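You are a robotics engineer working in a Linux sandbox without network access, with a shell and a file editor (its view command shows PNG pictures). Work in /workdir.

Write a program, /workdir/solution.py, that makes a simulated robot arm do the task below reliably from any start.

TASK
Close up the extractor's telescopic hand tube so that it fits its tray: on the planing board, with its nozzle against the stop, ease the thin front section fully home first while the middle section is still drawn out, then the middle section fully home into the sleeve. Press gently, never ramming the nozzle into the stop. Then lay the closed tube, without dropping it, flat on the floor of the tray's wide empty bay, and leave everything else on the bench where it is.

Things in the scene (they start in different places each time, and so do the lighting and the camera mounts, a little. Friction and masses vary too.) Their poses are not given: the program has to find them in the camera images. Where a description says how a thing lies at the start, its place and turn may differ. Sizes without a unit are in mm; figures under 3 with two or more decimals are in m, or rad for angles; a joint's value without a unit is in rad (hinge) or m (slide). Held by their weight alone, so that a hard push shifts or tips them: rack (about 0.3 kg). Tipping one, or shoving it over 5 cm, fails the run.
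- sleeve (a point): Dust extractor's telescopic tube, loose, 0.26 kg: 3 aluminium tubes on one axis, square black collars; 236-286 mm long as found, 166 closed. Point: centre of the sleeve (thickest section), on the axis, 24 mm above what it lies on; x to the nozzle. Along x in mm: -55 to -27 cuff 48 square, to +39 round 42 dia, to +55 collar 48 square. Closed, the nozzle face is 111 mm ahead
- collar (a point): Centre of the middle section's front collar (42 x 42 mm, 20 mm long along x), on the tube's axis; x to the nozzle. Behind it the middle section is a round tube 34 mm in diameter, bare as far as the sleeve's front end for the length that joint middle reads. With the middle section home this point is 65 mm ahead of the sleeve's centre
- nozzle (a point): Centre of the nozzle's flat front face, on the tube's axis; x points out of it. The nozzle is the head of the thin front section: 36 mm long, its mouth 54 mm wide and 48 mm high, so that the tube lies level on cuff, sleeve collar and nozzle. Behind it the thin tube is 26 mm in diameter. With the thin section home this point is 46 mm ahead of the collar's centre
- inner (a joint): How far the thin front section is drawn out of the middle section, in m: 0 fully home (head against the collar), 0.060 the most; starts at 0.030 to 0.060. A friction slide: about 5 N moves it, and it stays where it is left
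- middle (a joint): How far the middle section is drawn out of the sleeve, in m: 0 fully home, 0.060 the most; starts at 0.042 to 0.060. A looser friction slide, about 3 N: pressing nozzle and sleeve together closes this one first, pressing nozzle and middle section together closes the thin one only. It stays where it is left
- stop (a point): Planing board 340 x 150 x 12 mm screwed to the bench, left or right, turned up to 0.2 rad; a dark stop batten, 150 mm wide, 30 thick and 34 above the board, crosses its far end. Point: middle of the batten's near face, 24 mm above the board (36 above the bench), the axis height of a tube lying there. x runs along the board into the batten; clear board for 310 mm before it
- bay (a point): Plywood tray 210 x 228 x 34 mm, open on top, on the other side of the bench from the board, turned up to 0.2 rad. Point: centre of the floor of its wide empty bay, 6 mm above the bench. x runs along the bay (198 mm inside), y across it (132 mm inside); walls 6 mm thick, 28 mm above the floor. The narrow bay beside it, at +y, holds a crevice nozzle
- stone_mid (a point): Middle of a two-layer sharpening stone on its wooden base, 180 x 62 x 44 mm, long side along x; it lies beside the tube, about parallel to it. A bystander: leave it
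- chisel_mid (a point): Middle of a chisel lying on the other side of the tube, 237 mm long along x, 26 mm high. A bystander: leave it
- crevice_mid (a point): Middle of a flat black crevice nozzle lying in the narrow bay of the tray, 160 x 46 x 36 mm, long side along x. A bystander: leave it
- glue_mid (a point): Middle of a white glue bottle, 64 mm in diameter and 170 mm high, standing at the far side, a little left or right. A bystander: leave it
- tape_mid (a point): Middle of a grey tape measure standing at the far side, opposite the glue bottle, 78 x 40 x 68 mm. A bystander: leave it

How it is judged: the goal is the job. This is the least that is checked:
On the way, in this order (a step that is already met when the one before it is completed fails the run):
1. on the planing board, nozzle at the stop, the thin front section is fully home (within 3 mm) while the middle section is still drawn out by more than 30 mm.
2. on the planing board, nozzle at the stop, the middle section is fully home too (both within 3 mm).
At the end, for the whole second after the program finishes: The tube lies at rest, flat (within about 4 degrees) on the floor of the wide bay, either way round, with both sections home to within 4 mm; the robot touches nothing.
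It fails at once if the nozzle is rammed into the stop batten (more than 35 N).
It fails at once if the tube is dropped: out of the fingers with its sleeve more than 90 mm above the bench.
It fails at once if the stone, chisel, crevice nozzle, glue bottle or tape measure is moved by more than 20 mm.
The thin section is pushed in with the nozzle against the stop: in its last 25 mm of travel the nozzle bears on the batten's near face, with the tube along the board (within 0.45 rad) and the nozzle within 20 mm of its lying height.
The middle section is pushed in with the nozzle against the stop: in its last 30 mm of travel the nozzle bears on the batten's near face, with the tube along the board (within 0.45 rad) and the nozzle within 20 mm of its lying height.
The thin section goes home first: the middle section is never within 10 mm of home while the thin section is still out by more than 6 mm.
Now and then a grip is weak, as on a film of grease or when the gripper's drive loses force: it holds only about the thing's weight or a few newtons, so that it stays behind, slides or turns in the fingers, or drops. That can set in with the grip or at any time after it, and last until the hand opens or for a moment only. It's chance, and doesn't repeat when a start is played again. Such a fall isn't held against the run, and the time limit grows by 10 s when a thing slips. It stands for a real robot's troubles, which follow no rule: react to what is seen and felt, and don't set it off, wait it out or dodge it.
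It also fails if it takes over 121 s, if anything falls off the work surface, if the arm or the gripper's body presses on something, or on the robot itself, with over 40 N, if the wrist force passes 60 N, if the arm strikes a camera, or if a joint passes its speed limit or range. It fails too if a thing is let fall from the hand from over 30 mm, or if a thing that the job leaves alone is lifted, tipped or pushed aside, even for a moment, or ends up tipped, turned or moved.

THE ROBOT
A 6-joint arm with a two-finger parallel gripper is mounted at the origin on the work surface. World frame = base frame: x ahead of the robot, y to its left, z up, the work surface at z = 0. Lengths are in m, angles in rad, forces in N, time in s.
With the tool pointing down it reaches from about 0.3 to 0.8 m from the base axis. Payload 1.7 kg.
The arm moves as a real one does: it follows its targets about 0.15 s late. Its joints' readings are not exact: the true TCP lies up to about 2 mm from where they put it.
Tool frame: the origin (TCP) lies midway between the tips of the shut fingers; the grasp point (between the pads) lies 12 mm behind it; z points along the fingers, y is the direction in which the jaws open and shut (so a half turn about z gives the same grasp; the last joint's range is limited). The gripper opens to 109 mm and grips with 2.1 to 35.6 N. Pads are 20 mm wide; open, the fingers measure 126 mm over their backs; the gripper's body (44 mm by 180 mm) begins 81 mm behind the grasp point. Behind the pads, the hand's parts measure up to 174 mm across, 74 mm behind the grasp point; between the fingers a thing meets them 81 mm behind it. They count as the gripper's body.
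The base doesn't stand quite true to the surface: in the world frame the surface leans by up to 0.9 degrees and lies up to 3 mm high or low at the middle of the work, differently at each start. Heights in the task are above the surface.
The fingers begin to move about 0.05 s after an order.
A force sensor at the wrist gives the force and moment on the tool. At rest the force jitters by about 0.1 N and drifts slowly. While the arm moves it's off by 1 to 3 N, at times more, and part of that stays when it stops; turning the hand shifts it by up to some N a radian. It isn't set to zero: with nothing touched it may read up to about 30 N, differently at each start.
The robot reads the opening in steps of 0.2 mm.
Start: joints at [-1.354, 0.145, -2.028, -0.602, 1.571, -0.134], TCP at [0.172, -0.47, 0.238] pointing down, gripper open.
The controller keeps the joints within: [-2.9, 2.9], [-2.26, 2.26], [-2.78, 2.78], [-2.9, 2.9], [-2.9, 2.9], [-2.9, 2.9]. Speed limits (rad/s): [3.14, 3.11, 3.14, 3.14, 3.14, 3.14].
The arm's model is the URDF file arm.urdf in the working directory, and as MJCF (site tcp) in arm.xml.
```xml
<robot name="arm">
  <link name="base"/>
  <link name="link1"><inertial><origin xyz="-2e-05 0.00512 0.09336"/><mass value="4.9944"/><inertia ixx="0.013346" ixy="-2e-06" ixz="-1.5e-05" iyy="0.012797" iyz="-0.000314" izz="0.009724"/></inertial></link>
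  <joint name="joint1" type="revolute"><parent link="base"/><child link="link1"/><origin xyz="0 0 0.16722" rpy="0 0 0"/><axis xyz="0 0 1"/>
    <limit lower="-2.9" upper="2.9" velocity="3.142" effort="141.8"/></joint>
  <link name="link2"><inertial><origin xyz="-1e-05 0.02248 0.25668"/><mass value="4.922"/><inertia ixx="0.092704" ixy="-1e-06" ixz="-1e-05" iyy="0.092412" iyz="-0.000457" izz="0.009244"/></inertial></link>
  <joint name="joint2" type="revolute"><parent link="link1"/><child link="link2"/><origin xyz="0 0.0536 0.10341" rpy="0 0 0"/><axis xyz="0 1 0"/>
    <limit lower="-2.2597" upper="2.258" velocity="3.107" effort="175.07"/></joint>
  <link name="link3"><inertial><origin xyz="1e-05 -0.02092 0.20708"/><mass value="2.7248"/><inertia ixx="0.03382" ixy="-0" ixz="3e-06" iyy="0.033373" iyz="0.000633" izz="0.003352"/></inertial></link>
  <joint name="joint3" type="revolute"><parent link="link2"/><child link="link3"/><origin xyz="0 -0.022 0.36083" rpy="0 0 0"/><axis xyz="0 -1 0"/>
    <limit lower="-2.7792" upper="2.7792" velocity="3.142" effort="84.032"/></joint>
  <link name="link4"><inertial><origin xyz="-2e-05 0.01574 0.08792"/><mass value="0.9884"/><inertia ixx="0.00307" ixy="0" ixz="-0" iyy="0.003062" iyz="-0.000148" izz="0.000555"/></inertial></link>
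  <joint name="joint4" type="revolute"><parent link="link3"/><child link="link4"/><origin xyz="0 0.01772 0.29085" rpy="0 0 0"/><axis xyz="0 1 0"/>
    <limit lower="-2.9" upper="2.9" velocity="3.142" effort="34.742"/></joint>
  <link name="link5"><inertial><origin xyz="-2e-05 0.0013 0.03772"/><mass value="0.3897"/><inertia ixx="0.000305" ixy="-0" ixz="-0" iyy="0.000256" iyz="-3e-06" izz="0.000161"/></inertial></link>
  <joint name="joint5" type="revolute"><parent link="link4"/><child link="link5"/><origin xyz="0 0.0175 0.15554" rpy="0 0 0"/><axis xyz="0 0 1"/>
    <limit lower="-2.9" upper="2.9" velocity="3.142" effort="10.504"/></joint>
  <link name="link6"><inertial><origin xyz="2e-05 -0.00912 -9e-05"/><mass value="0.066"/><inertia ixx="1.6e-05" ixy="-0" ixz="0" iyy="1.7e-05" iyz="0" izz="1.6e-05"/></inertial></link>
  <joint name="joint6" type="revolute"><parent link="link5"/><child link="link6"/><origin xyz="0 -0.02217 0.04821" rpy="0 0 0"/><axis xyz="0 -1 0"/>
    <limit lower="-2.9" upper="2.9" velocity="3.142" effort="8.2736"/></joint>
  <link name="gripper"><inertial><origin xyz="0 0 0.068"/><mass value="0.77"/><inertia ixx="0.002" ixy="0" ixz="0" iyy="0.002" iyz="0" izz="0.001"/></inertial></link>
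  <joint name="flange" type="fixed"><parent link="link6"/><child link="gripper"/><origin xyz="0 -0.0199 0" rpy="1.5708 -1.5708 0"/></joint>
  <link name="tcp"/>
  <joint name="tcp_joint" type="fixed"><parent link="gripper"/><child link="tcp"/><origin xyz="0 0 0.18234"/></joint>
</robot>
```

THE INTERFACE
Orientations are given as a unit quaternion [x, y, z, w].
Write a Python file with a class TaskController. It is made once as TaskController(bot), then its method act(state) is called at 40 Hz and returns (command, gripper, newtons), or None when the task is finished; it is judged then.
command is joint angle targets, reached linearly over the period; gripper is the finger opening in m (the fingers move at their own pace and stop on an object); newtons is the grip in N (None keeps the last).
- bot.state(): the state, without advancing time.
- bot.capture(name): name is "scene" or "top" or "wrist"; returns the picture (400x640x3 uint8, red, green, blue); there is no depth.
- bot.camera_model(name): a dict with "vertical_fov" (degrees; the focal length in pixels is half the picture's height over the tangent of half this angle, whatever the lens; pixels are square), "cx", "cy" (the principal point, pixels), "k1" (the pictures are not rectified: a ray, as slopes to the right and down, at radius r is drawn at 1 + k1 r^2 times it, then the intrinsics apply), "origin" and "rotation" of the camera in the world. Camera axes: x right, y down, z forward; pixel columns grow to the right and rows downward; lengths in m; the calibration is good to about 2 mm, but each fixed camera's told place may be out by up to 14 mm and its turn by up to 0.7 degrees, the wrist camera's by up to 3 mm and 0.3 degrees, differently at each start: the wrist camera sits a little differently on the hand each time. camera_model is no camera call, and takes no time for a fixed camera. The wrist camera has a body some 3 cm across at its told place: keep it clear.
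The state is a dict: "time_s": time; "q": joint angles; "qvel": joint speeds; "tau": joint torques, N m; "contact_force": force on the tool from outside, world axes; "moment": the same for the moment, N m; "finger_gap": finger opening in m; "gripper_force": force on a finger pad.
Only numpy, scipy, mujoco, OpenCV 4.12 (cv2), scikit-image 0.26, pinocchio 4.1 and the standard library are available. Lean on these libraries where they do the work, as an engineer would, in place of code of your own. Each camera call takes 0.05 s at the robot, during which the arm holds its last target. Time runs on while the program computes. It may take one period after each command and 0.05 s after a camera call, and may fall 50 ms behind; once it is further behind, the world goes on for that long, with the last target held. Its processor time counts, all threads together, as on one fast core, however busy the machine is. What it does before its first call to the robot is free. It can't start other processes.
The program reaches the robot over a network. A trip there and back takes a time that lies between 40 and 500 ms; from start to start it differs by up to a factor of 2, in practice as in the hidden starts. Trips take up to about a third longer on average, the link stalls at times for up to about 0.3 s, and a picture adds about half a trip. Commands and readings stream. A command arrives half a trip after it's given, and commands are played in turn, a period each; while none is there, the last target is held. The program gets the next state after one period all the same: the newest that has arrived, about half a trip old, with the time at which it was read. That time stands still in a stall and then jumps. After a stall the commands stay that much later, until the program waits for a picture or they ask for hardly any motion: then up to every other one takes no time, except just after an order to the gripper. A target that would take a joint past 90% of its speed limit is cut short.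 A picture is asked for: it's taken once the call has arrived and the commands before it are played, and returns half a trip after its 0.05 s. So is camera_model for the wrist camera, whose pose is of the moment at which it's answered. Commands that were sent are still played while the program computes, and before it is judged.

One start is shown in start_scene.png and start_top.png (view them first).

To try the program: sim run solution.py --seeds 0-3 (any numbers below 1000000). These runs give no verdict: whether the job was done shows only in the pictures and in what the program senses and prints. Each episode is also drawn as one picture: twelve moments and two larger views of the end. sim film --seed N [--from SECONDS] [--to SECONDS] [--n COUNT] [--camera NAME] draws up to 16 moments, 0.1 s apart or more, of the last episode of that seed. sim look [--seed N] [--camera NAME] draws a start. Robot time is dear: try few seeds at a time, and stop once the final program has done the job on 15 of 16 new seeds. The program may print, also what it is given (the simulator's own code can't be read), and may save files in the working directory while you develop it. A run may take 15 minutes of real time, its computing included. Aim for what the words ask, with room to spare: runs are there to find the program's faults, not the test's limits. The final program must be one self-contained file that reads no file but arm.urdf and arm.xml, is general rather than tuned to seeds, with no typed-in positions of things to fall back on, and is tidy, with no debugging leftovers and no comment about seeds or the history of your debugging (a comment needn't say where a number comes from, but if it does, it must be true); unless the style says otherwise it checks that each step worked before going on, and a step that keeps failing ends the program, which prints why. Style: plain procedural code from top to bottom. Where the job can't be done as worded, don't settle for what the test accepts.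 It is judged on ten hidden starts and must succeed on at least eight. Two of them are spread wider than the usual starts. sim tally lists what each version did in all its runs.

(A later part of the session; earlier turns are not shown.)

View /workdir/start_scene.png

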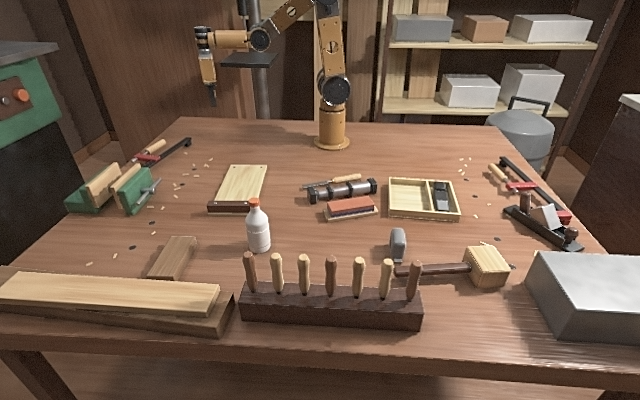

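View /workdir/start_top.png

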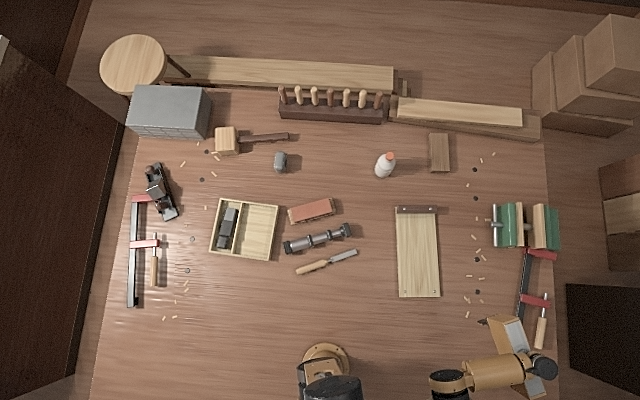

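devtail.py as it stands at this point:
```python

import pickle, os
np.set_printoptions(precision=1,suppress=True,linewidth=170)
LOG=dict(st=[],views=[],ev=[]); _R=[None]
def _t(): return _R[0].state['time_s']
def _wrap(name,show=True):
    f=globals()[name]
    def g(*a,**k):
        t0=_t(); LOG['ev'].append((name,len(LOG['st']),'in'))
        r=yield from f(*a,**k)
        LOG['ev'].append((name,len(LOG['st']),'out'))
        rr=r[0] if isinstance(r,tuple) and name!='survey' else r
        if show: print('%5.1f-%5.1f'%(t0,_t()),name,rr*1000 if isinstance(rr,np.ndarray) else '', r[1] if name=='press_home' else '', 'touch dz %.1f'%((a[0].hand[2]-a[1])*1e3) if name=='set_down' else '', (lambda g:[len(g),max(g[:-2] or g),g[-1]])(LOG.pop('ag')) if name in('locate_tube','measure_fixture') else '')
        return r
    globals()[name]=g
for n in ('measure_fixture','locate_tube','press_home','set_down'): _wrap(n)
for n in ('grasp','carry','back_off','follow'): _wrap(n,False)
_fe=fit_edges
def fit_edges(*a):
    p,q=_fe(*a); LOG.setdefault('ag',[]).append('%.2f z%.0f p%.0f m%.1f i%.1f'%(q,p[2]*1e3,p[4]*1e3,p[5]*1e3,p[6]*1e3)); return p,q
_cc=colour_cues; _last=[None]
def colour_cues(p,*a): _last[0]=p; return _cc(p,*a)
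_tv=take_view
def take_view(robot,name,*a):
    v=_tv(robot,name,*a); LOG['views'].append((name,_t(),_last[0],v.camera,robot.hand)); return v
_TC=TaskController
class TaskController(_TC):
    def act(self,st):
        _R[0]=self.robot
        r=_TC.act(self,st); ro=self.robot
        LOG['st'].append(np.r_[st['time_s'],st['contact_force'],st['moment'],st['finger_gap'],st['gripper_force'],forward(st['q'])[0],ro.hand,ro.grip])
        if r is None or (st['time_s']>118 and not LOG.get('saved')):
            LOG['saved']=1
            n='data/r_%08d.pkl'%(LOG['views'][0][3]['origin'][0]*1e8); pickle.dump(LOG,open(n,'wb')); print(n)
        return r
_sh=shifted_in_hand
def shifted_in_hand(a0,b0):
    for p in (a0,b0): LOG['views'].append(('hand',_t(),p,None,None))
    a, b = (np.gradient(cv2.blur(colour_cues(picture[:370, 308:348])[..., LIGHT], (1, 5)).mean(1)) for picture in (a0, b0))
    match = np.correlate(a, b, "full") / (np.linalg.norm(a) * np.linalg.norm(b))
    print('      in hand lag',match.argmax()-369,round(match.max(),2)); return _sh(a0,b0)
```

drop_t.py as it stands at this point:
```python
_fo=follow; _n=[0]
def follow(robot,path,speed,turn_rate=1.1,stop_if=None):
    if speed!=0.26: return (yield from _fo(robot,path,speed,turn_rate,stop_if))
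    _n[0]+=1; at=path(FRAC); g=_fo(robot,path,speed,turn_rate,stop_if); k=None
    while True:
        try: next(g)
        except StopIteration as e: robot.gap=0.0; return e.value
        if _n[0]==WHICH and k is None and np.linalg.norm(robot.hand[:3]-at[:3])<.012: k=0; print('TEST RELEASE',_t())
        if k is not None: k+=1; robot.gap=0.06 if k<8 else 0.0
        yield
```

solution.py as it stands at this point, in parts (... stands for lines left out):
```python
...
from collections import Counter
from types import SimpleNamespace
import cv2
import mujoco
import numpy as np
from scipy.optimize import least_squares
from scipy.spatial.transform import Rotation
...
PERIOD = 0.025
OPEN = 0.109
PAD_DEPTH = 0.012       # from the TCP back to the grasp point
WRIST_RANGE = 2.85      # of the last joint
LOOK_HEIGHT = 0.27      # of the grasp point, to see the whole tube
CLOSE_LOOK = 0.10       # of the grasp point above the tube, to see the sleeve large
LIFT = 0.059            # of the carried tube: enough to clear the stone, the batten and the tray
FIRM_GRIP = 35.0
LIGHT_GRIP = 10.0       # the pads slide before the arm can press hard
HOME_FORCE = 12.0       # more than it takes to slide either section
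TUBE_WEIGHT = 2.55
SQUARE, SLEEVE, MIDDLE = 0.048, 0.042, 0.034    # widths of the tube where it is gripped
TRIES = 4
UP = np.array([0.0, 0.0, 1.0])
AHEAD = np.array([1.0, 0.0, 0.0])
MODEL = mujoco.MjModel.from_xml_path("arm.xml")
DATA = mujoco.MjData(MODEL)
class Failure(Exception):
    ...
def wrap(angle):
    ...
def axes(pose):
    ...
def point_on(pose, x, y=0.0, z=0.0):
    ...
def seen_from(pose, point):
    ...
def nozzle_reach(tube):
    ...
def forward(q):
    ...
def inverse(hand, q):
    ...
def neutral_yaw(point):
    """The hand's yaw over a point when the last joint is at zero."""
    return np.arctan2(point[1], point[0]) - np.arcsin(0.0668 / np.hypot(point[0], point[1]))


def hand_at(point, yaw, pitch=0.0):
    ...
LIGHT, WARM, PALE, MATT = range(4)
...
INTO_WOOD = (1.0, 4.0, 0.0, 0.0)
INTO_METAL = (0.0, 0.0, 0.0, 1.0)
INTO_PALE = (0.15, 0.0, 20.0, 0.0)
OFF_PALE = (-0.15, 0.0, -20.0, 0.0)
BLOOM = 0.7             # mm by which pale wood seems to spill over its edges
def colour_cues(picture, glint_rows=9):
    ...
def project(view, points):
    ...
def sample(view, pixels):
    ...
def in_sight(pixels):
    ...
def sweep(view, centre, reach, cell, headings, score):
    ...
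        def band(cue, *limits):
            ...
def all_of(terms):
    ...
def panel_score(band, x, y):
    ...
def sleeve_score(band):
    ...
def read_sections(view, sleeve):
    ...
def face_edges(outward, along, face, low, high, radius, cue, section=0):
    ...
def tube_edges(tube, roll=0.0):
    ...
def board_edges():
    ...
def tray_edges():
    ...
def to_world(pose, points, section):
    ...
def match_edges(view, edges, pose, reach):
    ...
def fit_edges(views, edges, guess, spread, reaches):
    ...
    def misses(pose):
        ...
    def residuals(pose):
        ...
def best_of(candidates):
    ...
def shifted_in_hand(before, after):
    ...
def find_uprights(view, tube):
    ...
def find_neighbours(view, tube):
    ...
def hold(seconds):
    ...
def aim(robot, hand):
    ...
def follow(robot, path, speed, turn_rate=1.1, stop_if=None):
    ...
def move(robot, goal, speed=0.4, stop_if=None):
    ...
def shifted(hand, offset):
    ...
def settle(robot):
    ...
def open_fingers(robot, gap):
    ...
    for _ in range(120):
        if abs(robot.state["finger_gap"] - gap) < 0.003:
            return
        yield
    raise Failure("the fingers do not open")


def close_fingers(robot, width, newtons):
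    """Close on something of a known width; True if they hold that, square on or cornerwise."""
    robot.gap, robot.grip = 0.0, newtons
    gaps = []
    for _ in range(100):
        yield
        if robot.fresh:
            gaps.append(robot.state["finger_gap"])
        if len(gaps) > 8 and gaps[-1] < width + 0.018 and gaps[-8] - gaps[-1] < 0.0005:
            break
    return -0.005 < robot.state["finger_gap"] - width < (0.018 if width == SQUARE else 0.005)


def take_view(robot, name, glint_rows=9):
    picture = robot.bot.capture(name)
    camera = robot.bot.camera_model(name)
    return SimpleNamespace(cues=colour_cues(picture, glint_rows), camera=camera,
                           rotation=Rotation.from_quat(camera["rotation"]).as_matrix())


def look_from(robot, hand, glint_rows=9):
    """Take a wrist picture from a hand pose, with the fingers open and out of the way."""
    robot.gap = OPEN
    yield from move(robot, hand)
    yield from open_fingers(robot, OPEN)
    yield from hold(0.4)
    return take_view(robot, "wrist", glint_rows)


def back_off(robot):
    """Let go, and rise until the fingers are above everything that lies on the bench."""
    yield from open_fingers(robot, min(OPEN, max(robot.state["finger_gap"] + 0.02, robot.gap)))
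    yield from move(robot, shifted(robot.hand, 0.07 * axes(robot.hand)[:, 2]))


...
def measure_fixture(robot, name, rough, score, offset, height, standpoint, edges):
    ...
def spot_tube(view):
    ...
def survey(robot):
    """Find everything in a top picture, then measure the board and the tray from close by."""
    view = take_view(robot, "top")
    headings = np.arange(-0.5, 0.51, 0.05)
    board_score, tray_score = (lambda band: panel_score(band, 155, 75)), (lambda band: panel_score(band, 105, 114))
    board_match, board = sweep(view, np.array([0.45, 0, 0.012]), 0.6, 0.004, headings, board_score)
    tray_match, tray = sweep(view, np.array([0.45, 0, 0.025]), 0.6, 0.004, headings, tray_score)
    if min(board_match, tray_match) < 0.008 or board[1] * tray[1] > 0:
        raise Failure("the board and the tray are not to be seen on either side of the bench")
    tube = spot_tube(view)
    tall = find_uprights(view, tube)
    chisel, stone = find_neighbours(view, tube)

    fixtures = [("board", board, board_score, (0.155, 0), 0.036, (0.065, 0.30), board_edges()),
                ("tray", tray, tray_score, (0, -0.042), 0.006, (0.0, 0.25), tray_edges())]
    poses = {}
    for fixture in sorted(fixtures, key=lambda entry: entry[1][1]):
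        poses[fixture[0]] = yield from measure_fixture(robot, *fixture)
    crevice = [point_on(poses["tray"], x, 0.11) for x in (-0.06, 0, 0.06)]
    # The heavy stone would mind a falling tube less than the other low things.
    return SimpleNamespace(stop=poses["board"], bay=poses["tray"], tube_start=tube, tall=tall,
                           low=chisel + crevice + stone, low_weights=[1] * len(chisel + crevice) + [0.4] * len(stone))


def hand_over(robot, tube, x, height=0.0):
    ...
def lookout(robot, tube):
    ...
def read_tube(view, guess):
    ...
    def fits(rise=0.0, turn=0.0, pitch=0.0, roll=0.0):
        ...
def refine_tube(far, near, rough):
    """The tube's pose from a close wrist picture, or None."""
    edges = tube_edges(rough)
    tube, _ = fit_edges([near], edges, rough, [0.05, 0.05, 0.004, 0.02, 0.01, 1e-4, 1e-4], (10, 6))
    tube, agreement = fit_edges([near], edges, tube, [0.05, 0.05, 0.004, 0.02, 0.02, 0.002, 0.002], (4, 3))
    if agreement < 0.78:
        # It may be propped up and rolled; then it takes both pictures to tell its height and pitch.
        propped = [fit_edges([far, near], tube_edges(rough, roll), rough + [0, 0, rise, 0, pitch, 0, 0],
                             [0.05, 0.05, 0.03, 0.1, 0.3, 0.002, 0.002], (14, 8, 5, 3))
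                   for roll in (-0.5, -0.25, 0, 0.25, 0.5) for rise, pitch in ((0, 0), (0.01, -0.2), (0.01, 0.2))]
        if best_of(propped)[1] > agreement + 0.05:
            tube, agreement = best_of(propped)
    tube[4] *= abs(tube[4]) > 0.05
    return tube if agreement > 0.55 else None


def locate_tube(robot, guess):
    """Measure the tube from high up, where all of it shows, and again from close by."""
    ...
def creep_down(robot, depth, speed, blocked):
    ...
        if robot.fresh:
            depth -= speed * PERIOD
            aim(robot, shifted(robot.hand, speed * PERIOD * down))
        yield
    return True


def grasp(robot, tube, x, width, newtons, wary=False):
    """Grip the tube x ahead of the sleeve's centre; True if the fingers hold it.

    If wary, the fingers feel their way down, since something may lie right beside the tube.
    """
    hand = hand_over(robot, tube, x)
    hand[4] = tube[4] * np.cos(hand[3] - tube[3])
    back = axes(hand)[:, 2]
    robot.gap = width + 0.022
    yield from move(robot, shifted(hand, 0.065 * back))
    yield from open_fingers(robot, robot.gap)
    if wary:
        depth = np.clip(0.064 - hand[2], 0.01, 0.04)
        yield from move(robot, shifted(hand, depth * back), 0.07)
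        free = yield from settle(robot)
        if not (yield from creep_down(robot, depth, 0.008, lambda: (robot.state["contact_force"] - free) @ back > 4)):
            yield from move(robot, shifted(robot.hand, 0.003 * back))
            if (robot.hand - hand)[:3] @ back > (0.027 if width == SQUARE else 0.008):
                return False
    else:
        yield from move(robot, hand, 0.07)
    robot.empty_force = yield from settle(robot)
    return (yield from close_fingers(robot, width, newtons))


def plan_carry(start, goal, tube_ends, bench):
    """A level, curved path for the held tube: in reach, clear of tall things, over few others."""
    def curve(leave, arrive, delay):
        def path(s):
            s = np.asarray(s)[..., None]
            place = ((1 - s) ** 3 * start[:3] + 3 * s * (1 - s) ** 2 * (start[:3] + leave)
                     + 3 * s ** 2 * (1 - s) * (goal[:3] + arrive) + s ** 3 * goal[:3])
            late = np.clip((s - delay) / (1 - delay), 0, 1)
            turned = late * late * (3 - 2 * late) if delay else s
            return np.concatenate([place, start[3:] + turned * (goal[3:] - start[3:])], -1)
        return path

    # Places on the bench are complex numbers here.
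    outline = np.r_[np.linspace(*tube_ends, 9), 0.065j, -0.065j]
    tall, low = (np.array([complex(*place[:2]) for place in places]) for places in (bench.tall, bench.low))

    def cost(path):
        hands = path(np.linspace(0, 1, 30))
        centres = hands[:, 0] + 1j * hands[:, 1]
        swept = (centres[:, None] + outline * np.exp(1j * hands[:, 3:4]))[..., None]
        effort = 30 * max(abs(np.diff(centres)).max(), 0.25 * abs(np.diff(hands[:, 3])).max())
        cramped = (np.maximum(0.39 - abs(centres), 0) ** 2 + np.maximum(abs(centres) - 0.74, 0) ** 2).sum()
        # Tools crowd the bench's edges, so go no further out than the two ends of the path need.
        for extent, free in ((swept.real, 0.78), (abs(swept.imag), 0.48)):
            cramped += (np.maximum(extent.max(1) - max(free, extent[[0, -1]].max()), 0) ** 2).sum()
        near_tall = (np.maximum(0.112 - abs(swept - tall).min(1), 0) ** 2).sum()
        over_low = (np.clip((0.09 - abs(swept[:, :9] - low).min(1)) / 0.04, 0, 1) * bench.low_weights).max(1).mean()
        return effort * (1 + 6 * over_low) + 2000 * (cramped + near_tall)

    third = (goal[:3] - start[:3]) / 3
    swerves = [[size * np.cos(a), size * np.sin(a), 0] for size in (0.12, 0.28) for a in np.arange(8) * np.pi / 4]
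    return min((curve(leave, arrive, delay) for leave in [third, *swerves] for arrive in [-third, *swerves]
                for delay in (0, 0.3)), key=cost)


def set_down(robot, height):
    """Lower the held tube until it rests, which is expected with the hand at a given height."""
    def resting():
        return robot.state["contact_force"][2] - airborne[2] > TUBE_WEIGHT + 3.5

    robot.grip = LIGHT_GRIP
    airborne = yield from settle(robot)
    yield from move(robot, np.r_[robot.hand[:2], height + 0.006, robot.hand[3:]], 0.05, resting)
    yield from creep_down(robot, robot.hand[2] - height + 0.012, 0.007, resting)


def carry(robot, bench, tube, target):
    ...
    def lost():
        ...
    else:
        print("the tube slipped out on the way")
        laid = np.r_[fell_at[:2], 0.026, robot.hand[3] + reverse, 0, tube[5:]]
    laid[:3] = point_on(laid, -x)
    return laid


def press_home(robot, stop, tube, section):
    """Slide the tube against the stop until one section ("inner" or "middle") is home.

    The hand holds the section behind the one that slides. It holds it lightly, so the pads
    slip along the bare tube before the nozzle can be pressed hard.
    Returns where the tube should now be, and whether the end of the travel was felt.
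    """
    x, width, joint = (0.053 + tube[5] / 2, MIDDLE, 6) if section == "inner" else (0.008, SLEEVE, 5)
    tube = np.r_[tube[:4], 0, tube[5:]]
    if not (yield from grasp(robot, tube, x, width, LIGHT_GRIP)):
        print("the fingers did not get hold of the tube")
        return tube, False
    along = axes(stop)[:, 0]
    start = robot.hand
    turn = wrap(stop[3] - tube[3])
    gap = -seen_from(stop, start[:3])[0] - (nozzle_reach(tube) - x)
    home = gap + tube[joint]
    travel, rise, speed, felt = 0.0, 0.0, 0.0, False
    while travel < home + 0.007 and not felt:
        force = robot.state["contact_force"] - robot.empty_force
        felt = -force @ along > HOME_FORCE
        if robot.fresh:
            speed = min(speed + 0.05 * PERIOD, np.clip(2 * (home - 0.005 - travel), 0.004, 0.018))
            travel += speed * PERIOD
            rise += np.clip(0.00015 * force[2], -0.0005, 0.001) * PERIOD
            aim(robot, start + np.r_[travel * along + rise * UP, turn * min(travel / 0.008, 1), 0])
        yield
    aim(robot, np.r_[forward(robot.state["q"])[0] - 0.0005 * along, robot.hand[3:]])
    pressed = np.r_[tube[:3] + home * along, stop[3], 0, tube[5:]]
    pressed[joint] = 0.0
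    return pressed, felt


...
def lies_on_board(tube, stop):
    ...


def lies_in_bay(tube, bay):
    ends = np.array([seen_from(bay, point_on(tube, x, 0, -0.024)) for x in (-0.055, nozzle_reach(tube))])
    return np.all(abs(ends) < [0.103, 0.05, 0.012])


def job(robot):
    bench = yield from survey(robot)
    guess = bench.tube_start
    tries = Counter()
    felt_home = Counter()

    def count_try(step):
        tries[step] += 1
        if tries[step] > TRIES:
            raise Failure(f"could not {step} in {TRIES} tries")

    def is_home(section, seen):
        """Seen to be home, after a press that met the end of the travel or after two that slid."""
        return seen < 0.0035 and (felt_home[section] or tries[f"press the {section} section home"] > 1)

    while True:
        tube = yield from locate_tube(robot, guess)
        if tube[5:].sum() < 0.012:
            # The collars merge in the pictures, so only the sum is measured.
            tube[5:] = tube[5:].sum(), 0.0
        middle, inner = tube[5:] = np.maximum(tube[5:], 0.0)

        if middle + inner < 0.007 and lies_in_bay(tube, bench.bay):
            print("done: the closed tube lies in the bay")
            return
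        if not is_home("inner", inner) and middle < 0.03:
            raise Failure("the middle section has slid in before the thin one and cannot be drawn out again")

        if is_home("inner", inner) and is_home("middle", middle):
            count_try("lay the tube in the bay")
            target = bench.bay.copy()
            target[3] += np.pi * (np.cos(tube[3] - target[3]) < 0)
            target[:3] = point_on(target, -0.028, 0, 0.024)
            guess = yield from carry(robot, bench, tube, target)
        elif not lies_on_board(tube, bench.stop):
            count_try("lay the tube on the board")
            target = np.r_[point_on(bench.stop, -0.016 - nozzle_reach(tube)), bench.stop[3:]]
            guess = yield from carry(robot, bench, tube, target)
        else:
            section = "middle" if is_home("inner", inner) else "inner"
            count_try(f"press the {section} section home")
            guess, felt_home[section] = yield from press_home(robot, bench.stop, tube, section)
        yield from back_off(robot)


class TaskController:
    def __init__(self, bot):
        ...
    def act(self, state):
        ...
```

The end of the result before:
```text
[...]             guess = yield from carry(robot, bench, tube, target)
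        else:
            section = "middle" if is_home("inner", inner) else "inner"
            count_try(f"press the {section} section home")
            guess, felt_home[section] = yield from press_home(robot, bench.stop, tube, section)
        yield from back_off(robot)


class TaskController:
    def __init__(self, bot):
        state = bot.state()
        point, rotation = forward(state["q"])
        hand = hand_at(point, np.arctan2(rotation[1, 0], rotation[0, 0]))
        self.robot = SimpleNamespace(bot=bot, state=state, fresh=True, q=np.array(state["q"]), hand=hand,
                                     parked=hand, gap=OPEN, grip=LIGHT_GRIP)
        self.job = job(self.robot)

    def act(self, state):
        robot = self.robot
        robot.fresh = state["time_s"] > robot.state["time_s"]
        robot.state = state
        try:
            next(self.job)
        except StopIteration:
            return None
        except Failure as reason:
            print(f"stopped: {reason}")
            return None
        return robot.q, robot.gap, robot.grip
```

```bash
cd /workdir; python3 - <<'E'
s=open('solution.py').read()
def rep(a,b):
    global s
    assert a in s,a
    s=s.replace(a,b)
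def between(a,b,new):
    global s
    i=s.index(a); j=s.index(b,i); s=s[:i]+new+s[j:]
between("def close_fingers","def take_view",'''def close_fingers(robot, width, newtons):
    """Close on something of a known width; True if they hold that, square on or cornerwise.

    They are sent only a little past that width, so they stay apart if the thing falls out.
    """
    robot.gap, robot.grip = width - 0.007, newtons
    gaps = []
    for _ in range(100):
        yield
        if robot.fresh:
            gaps.append(robot.state["finger_gap"])
        if len(gaps) > 8 and gaps[-1] < width + 0.018 and gaps[-8] - gaps[-1] < 0.0005:
            break
    return not lost(robot) and robot.state["finger_gap"] < width + (0.018 if width == SQUARE else 0.005)


def lost(robot):
    """Whether the closing fingers have nothing between them."""
    return robot.state["finger_gap"] < robot.gap + 0.003


''')
rep('''    robot.gap = OPEN
    yield from move(robot, hand)
''','''    robot.gap = OPEN
    within_reach = min(1, 0.78 / np.hypot(*hand[:2]))
    yield from move(robot, hand * [within_reach, within_reach, 1, 1, 1])
''')
rep('''min(OPEN, max(robot.state["finger_gap"] + 0.02, robot.gap))''','''robot.state["finger_gap"] + 0.02''')
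between("def grasp(","def plan_carry",'''def reach_for(robot, tube, x, width, wary=False):
    """Bring the open fingers down around the tube, x ahead of the sleeve's centre.

    If wary, they feel their way, since something may lie right beside the tube. Returns False
    if that stops them too high to grip.
    """
    hand = hand_over(robot, tube, x)
    hand[4] = tube[4] * np.cos(hand[3] - tube[3])
    back = axes(hand)[:, 2]
    robot.gap = width + 0.022
    yield from move(robot, shifted(hand, 0.065 * back))
    yield from open_fingers(robot, robot.gap)
    if not wary:
        yield from move(robot, hand, 0.07)
        return True
    depth = np.clip(0.064 - hand[2], 0.01, 0.04)
    yield from move(robot, shifted(hand, depth * back), 0.07)
    free = yield from settle(robot)
    if not (yield from creep_down(robot, depth, 0.008, lambda: (robot.state["contact_force"] - free) @ back > 4)):
        yield from move(robot, shifted(robot.hand, 0.003 * back))
    return (robot.hand - hand)[:3] @ back < (0.027 if width == SQUARE else 0.008)


''')
rep('''        # Tools crowd''','''        cramped += (np.maximum(abs(hands[:, 3] - neutral_yaw(hands.T)) - WRIST_RANGE, 0) ** 2).sum() * 10
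        # Tools crowd''')
rep("np.arcsin(0.0668 / np.hypot(point[0], point[1]))","0.067 / np.hypot(point[0], point[1])")
between("def set_down(","def press_home",'''def set_down(robot, height, width):
    """Lower the held tube until it rests, which is expected with the hand at a given height."""
    def stopped():
        return robot.state["contact_force"][2] - airborne[2] > TUBE_WEIGHT + 3.5 or lost(robot)

    robot.grip = LIGHT_GRIP
    # A touch well above the expected height may be a jolt in the reading, so it is tried again.
    for _ in range(3):
        airborne = yield from settle(robot)
        if width == SQUARE:
            # Go slowly while the fingertips could still land on a collar that has slipped out.
            yield from creep_down(robot, robot.hand[2] - height - 0.034, 0.012, stopped)
        yield from move(robot, np.r_[robot.hand[:2], height + 0.006, robot.hand[3:]], 0.04, stopped)
        yield from creep_down(robot, robot.hand[2] - height + 0.012, 0.007, stopped)
        if robot.hand[2] < height + 0.02 or lost(robot):
            return


def carry(robot, bench, tube, target):
    """Pick the tube up and lay it at a target pose. Returns where it should now be."""
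    on_board = lies_on_board(tube, bench.stop)
    unmoved = all(np.linalg.norm(point_on(tube, x) - point_on(bench.tube_start, x)) < 0.015 for x in (0, 0.1))
    wary = not (unmoved or on_board)
    # The first hold is where the tube balances; the others are for when that one is blocked.
    holds = [(0.047, SQUARE), (-0.041, SQUARE), (0.065 + tube[5], SLEEVE)]
    if tube[5] < 0.025 and not wary:
        holds = [(0.018, SLEEVE)]
    for x, width in holds:
        if (yield from reach_for(robot, tube, x, width, wary)):
            break
        print("something beside the tube is in the fingers' way")
        yield from move(robot, shifted(robot.hand, 0.03 * UP))
    else:
        return tube
    yield from settle(robot)
    if not (yield from close_fingers(robot, width, FIRM_GRIP)):
        print("the fingers did not get hold of the tube")
        return tube
    gripped = robot.bot.capture("wrist")
    picked = robot.hand
    above_axis = seen_from(tube, picked[:3])[2]
    reverse = np.pi * (np.cos(picked[3] - tube[3]) < 0)

    lifted = np.r_[picked[:2], max(picked[2] + 0.03, min(picked[2], 0.03 + above_axis) + LIFT), picked[3], 0]
    if on_board:
        lifted[:3] -= 0.006 * axes(bench.stop)[:, 0]
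    goal = hand_at(point_on(target, x, 0, above_axis), target[3] + reverse)
    # If the wrist cannot turn all the way, the tube is laid askew and carried once more.
    neutral = neutral_yaw(goal)
    goal[3] = neutral + np.clip(goal[3] - neutral, 0.05 - WRIST_RANGE, WRIST_RANGE - 0.05)
    ends = np.cos(reverse) * (np.array([-0.055, nozzle_reach(tube)]) - x)
    path = plan_carry(lifted, np.r_[goal[:2], lifted[2], goal[3:]], ends, bench)

    yield from move(robot, lifted, 0.06)
    yield from hold(0.15)
    if shifted_in_hand(gripped, robot.bot.capture("wrist")) or lost(robot):
        print("the tube slipped on lifting")
        yield from set_down(robot, picked[2], width)
        return tube

    if (yield from follow(robot, path, 0.26, 0.9, lambda: lost(robot))):
        yield from set_down(robot, goal[2], width)
    laid = np.r_[forward(robot.state["q"])[0][:2], target[2], robot.hand[3] + reverse, 0, tube[5:]]
    laid[:3] = point_on(laid, -x)
    if lost(robot):
        print("the tube slipped out on the way")
    return laid


''')
rep('''    if not (yield from grasp(robot, tube, x, width, LIGHT_GRIP)):''','''    yield from reach_for(robot, tube, x, width)
    free = yield from settle(robot)
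    if not (yield from close_fingers(robot, width, LIGHT_GRIP)):''')
rep("- robot.empty_force","- free")
rep('''    return SimpleNamespace(stop=poses["board"], bay=poses["tray"], tube_start=tube, tall=tall,
                           low=chisel + crevice + stone, low_weights=[1] * len(chisel + crevice) + [0.4] * len(stone))''','''    weights = [1] * len(chisel + crevice) + [0.4] * len(stone)
    return SimpleNamespace(stop=poses["board"], bay=poses["tray"], tall=tall, low=chisel + crevice + stone,
                           low_weights=weights, tube_start=(yield from locate_tube(robot, tube)))''')
rep('''then measure the board and the tray from close by."""''','''then measure board, tray and tube from close by."""''')
rep('''    tube[4] *= abs(tube[4]) > 0.05
''','''    tube[4] *= abs(tube[4]) > 0.05
    if tube[5:].sum() < 0.03:
        # The collars merge in the pictures, so only the sum is measured.
        tube[5:] = tube[5:].sum(), 0.0
    tube[5:] = np.maximum(tube[5:], 0.0)
''')
between("def job(","class TaskController",'''def job(robot):
    bench = yield from survey(robot)
    tube = bench.tube_start
    tries, stops_felt = Counter(), Counter()

    def count_try(step):
        tries[step] += 1
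        if tries[step] > TRIES:
            raise Failure(f"could not {step} in {TRIES} tries")

    def is_home(section, seen):
        """It looks home after being pressed; the more often its stop was felt, the less the look counts."""
        pressed = stops_felt[section] or tries[f"press the {section} section home"] > 1
        return pressed and seen < (0.007 if stops_felt[section] > 1 else 0.0035)

    while not (tube[5:].sum() < 0.007 and lies_in_bay(tube, bench.bay)):
        middle_home, inner_home = is_home("middle", tube[5]), is_home("inner", tube[6])
        if not inner_home and tube[5] < 0.03:
            raise Failure("the middle section has slid in before the thin one and cannot be drawn out again")
        if inner_home and middle_home:
            count_try("lay the tube in the bay")
            target = bench.bay.copy()
            target[3] += np.pi * (np.cos(tube[3] - target[3]) < 0)
            target[:3] = point_on(target, -0.028, 0, 0.024)
            guess = yield from carry(robot, bench, tube, target)
        elif not lies_on_board(tube, bench.stop):
            count_try("lay the tube on the board")
            target = np.r_[point_on(bench.stop, -0.016 - nozzle_reach(tube)), bench.stop[3:]]
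            guess = yield from carry(robot, bench, tube, target)
        else:
            section = "middle" if inner_home else "inner"
            count_try(f"press the {section} section home")
            guess, felt = yield from press_home(robot, bench.stop, tube, section)
            stops_felt[section] += int(felt)
            if not felt:
                print(f"the end of the {section} section's travel was not felt")
        yield from back_off(robot)
        tube = yield from locate_tube(robot, guess)
    print("done: the closed tube lies in the bay")


''')
open('solution.py','w').write(s)
d=open('devtail.py').read().replace("('grasp','carry'","('close_fingers','carry'"); open('devtail.py','w').write(d)
d=open('press.py').read().replace("'grasp'","'close_fingers'"); open('press.py','w').write(d)
d=open('drop_t.py').read().replace("robot.gap=0.0; return","robot.gap=g0; return").replace("else 0.0","else g0").replace("_n[0]+=1;","_n[0]+=1; g0=robot.gap;").replace("k<8","k<8").replace("robot.gap=0.06 if","robot.gap=0.06 if"); open('drop_t.py','w').write(d)
E
python3 - <<'E'
from solution import *
for z in (.024,.036,.083,.125):
    q=np.array([0,.3,-1.8,-.5,1.57,0])
    for r in np.arange(.5,.25,-.005):
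        try: q=inverse(hand_at([r,0,z],0),q)
        except Failure: print(z,'min r',r+.005,q.round(2)); break
E
cat > probe.py <<'E'
import pickle
class TaskController:
    def __init__(s,bot): s.bot=bot
    def act(s,st):
        d=(s.bot.capture('top'),s.bot.camera_model('top'))
        pickle.dump(d,open('data/t_%08d.pkl'%(d[1]['origin'][0]*1e8),'wb'))
E
sim run probe.py --seeds 100-135 | tail -1
cat > dev14.py <<'E'
from solution import *
import pickle,glob
out=[]; hs=np.arange(-.5,.51,.05); M=[]
for f in sorted(glob.glob('data/t_*')):
    im,m=pickle.load(open(f,'rb')); v=SimpleNamespace(cues=colour_cues(im),camera=m,rotation=Rotation.from_quat(m['rotation']).as_matrix())
    sb,b=sweep(v,np.array([.45,0,.012]),.6,.004,hs,lambda band: panel_score(band, 155, 75)); sy,y=sweep(v,np.array([.45,0,.025]),.6,.004,hs,lambda band: panel_score(band, 105, 114))
    st,t=sweep(v, np.array([0.5, 0, 0.04]), 0.58, 0.004, np.arange(-np.pi, np.pi, 0.1), sleeve_score); t=spot_tube(v)
    M.append([sb,sy,st,np.hypot(*point_on(b,.155-.2)[:2]),np.hypot(*point_on(t,.08)[:2]),abs(b[1])])
    im=im[...,::-1].copy(); P=lambda p:tuple(project(v,np.array(p)).round().astype(int).tolist())
    for u in find_uprights(v,t): cv2.circle(im,P([*u,.055]),9,(255,0,0))
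    for p in find_neighbours(v,t)[0]: cv2.circle(im,P(p),1,(0,0,255),-1)
    for p,X,Y in ((b,.155,.075),(y,.105,.114)): cv2.polylines(im,[np.array([P(point_on(p,i*X,j*Y)) for i,j in ((1,1),(1,-1),(-1,-1),(-1,1))])],True,(0,255,0))
    cv2.arrowedLine(im,P(t[:3]),P(point_on(t,.1)),(0,255,0)); out.append(im[110:340,165:505])
print(np.min(M,0).round(3),np.max(M,0).round(3))
cv2.imwrite('m.png',np.vstack([np.hstack(out[i*6:i*6+6]) for i in range(6)]))
E
python3 dev14.py
```

View /workdir/m.png

```text
0.024 min r 0.34499999999999986 [-0.19  0.95 -2.77 -2.15  1.57 -0.19]
0.036 min r 0.34499999999999986 [-0.19  0.87 -2.78 -2.08  1.57 -0.19]
0.083 min r 0.34499999999999986 [-0.19  0.53 -2.78 -1.73  1.57 -0.19]
0.125 min r 0.32999999999999985 [-0.2   0.2  -2.78 -1.41  1.57 -0.2 ]
36 run
[0.031 0.022 1.307 0.413 0.446 0.231] [0.073 0.075 2.184 0.563 0.658 0.46 ]
```

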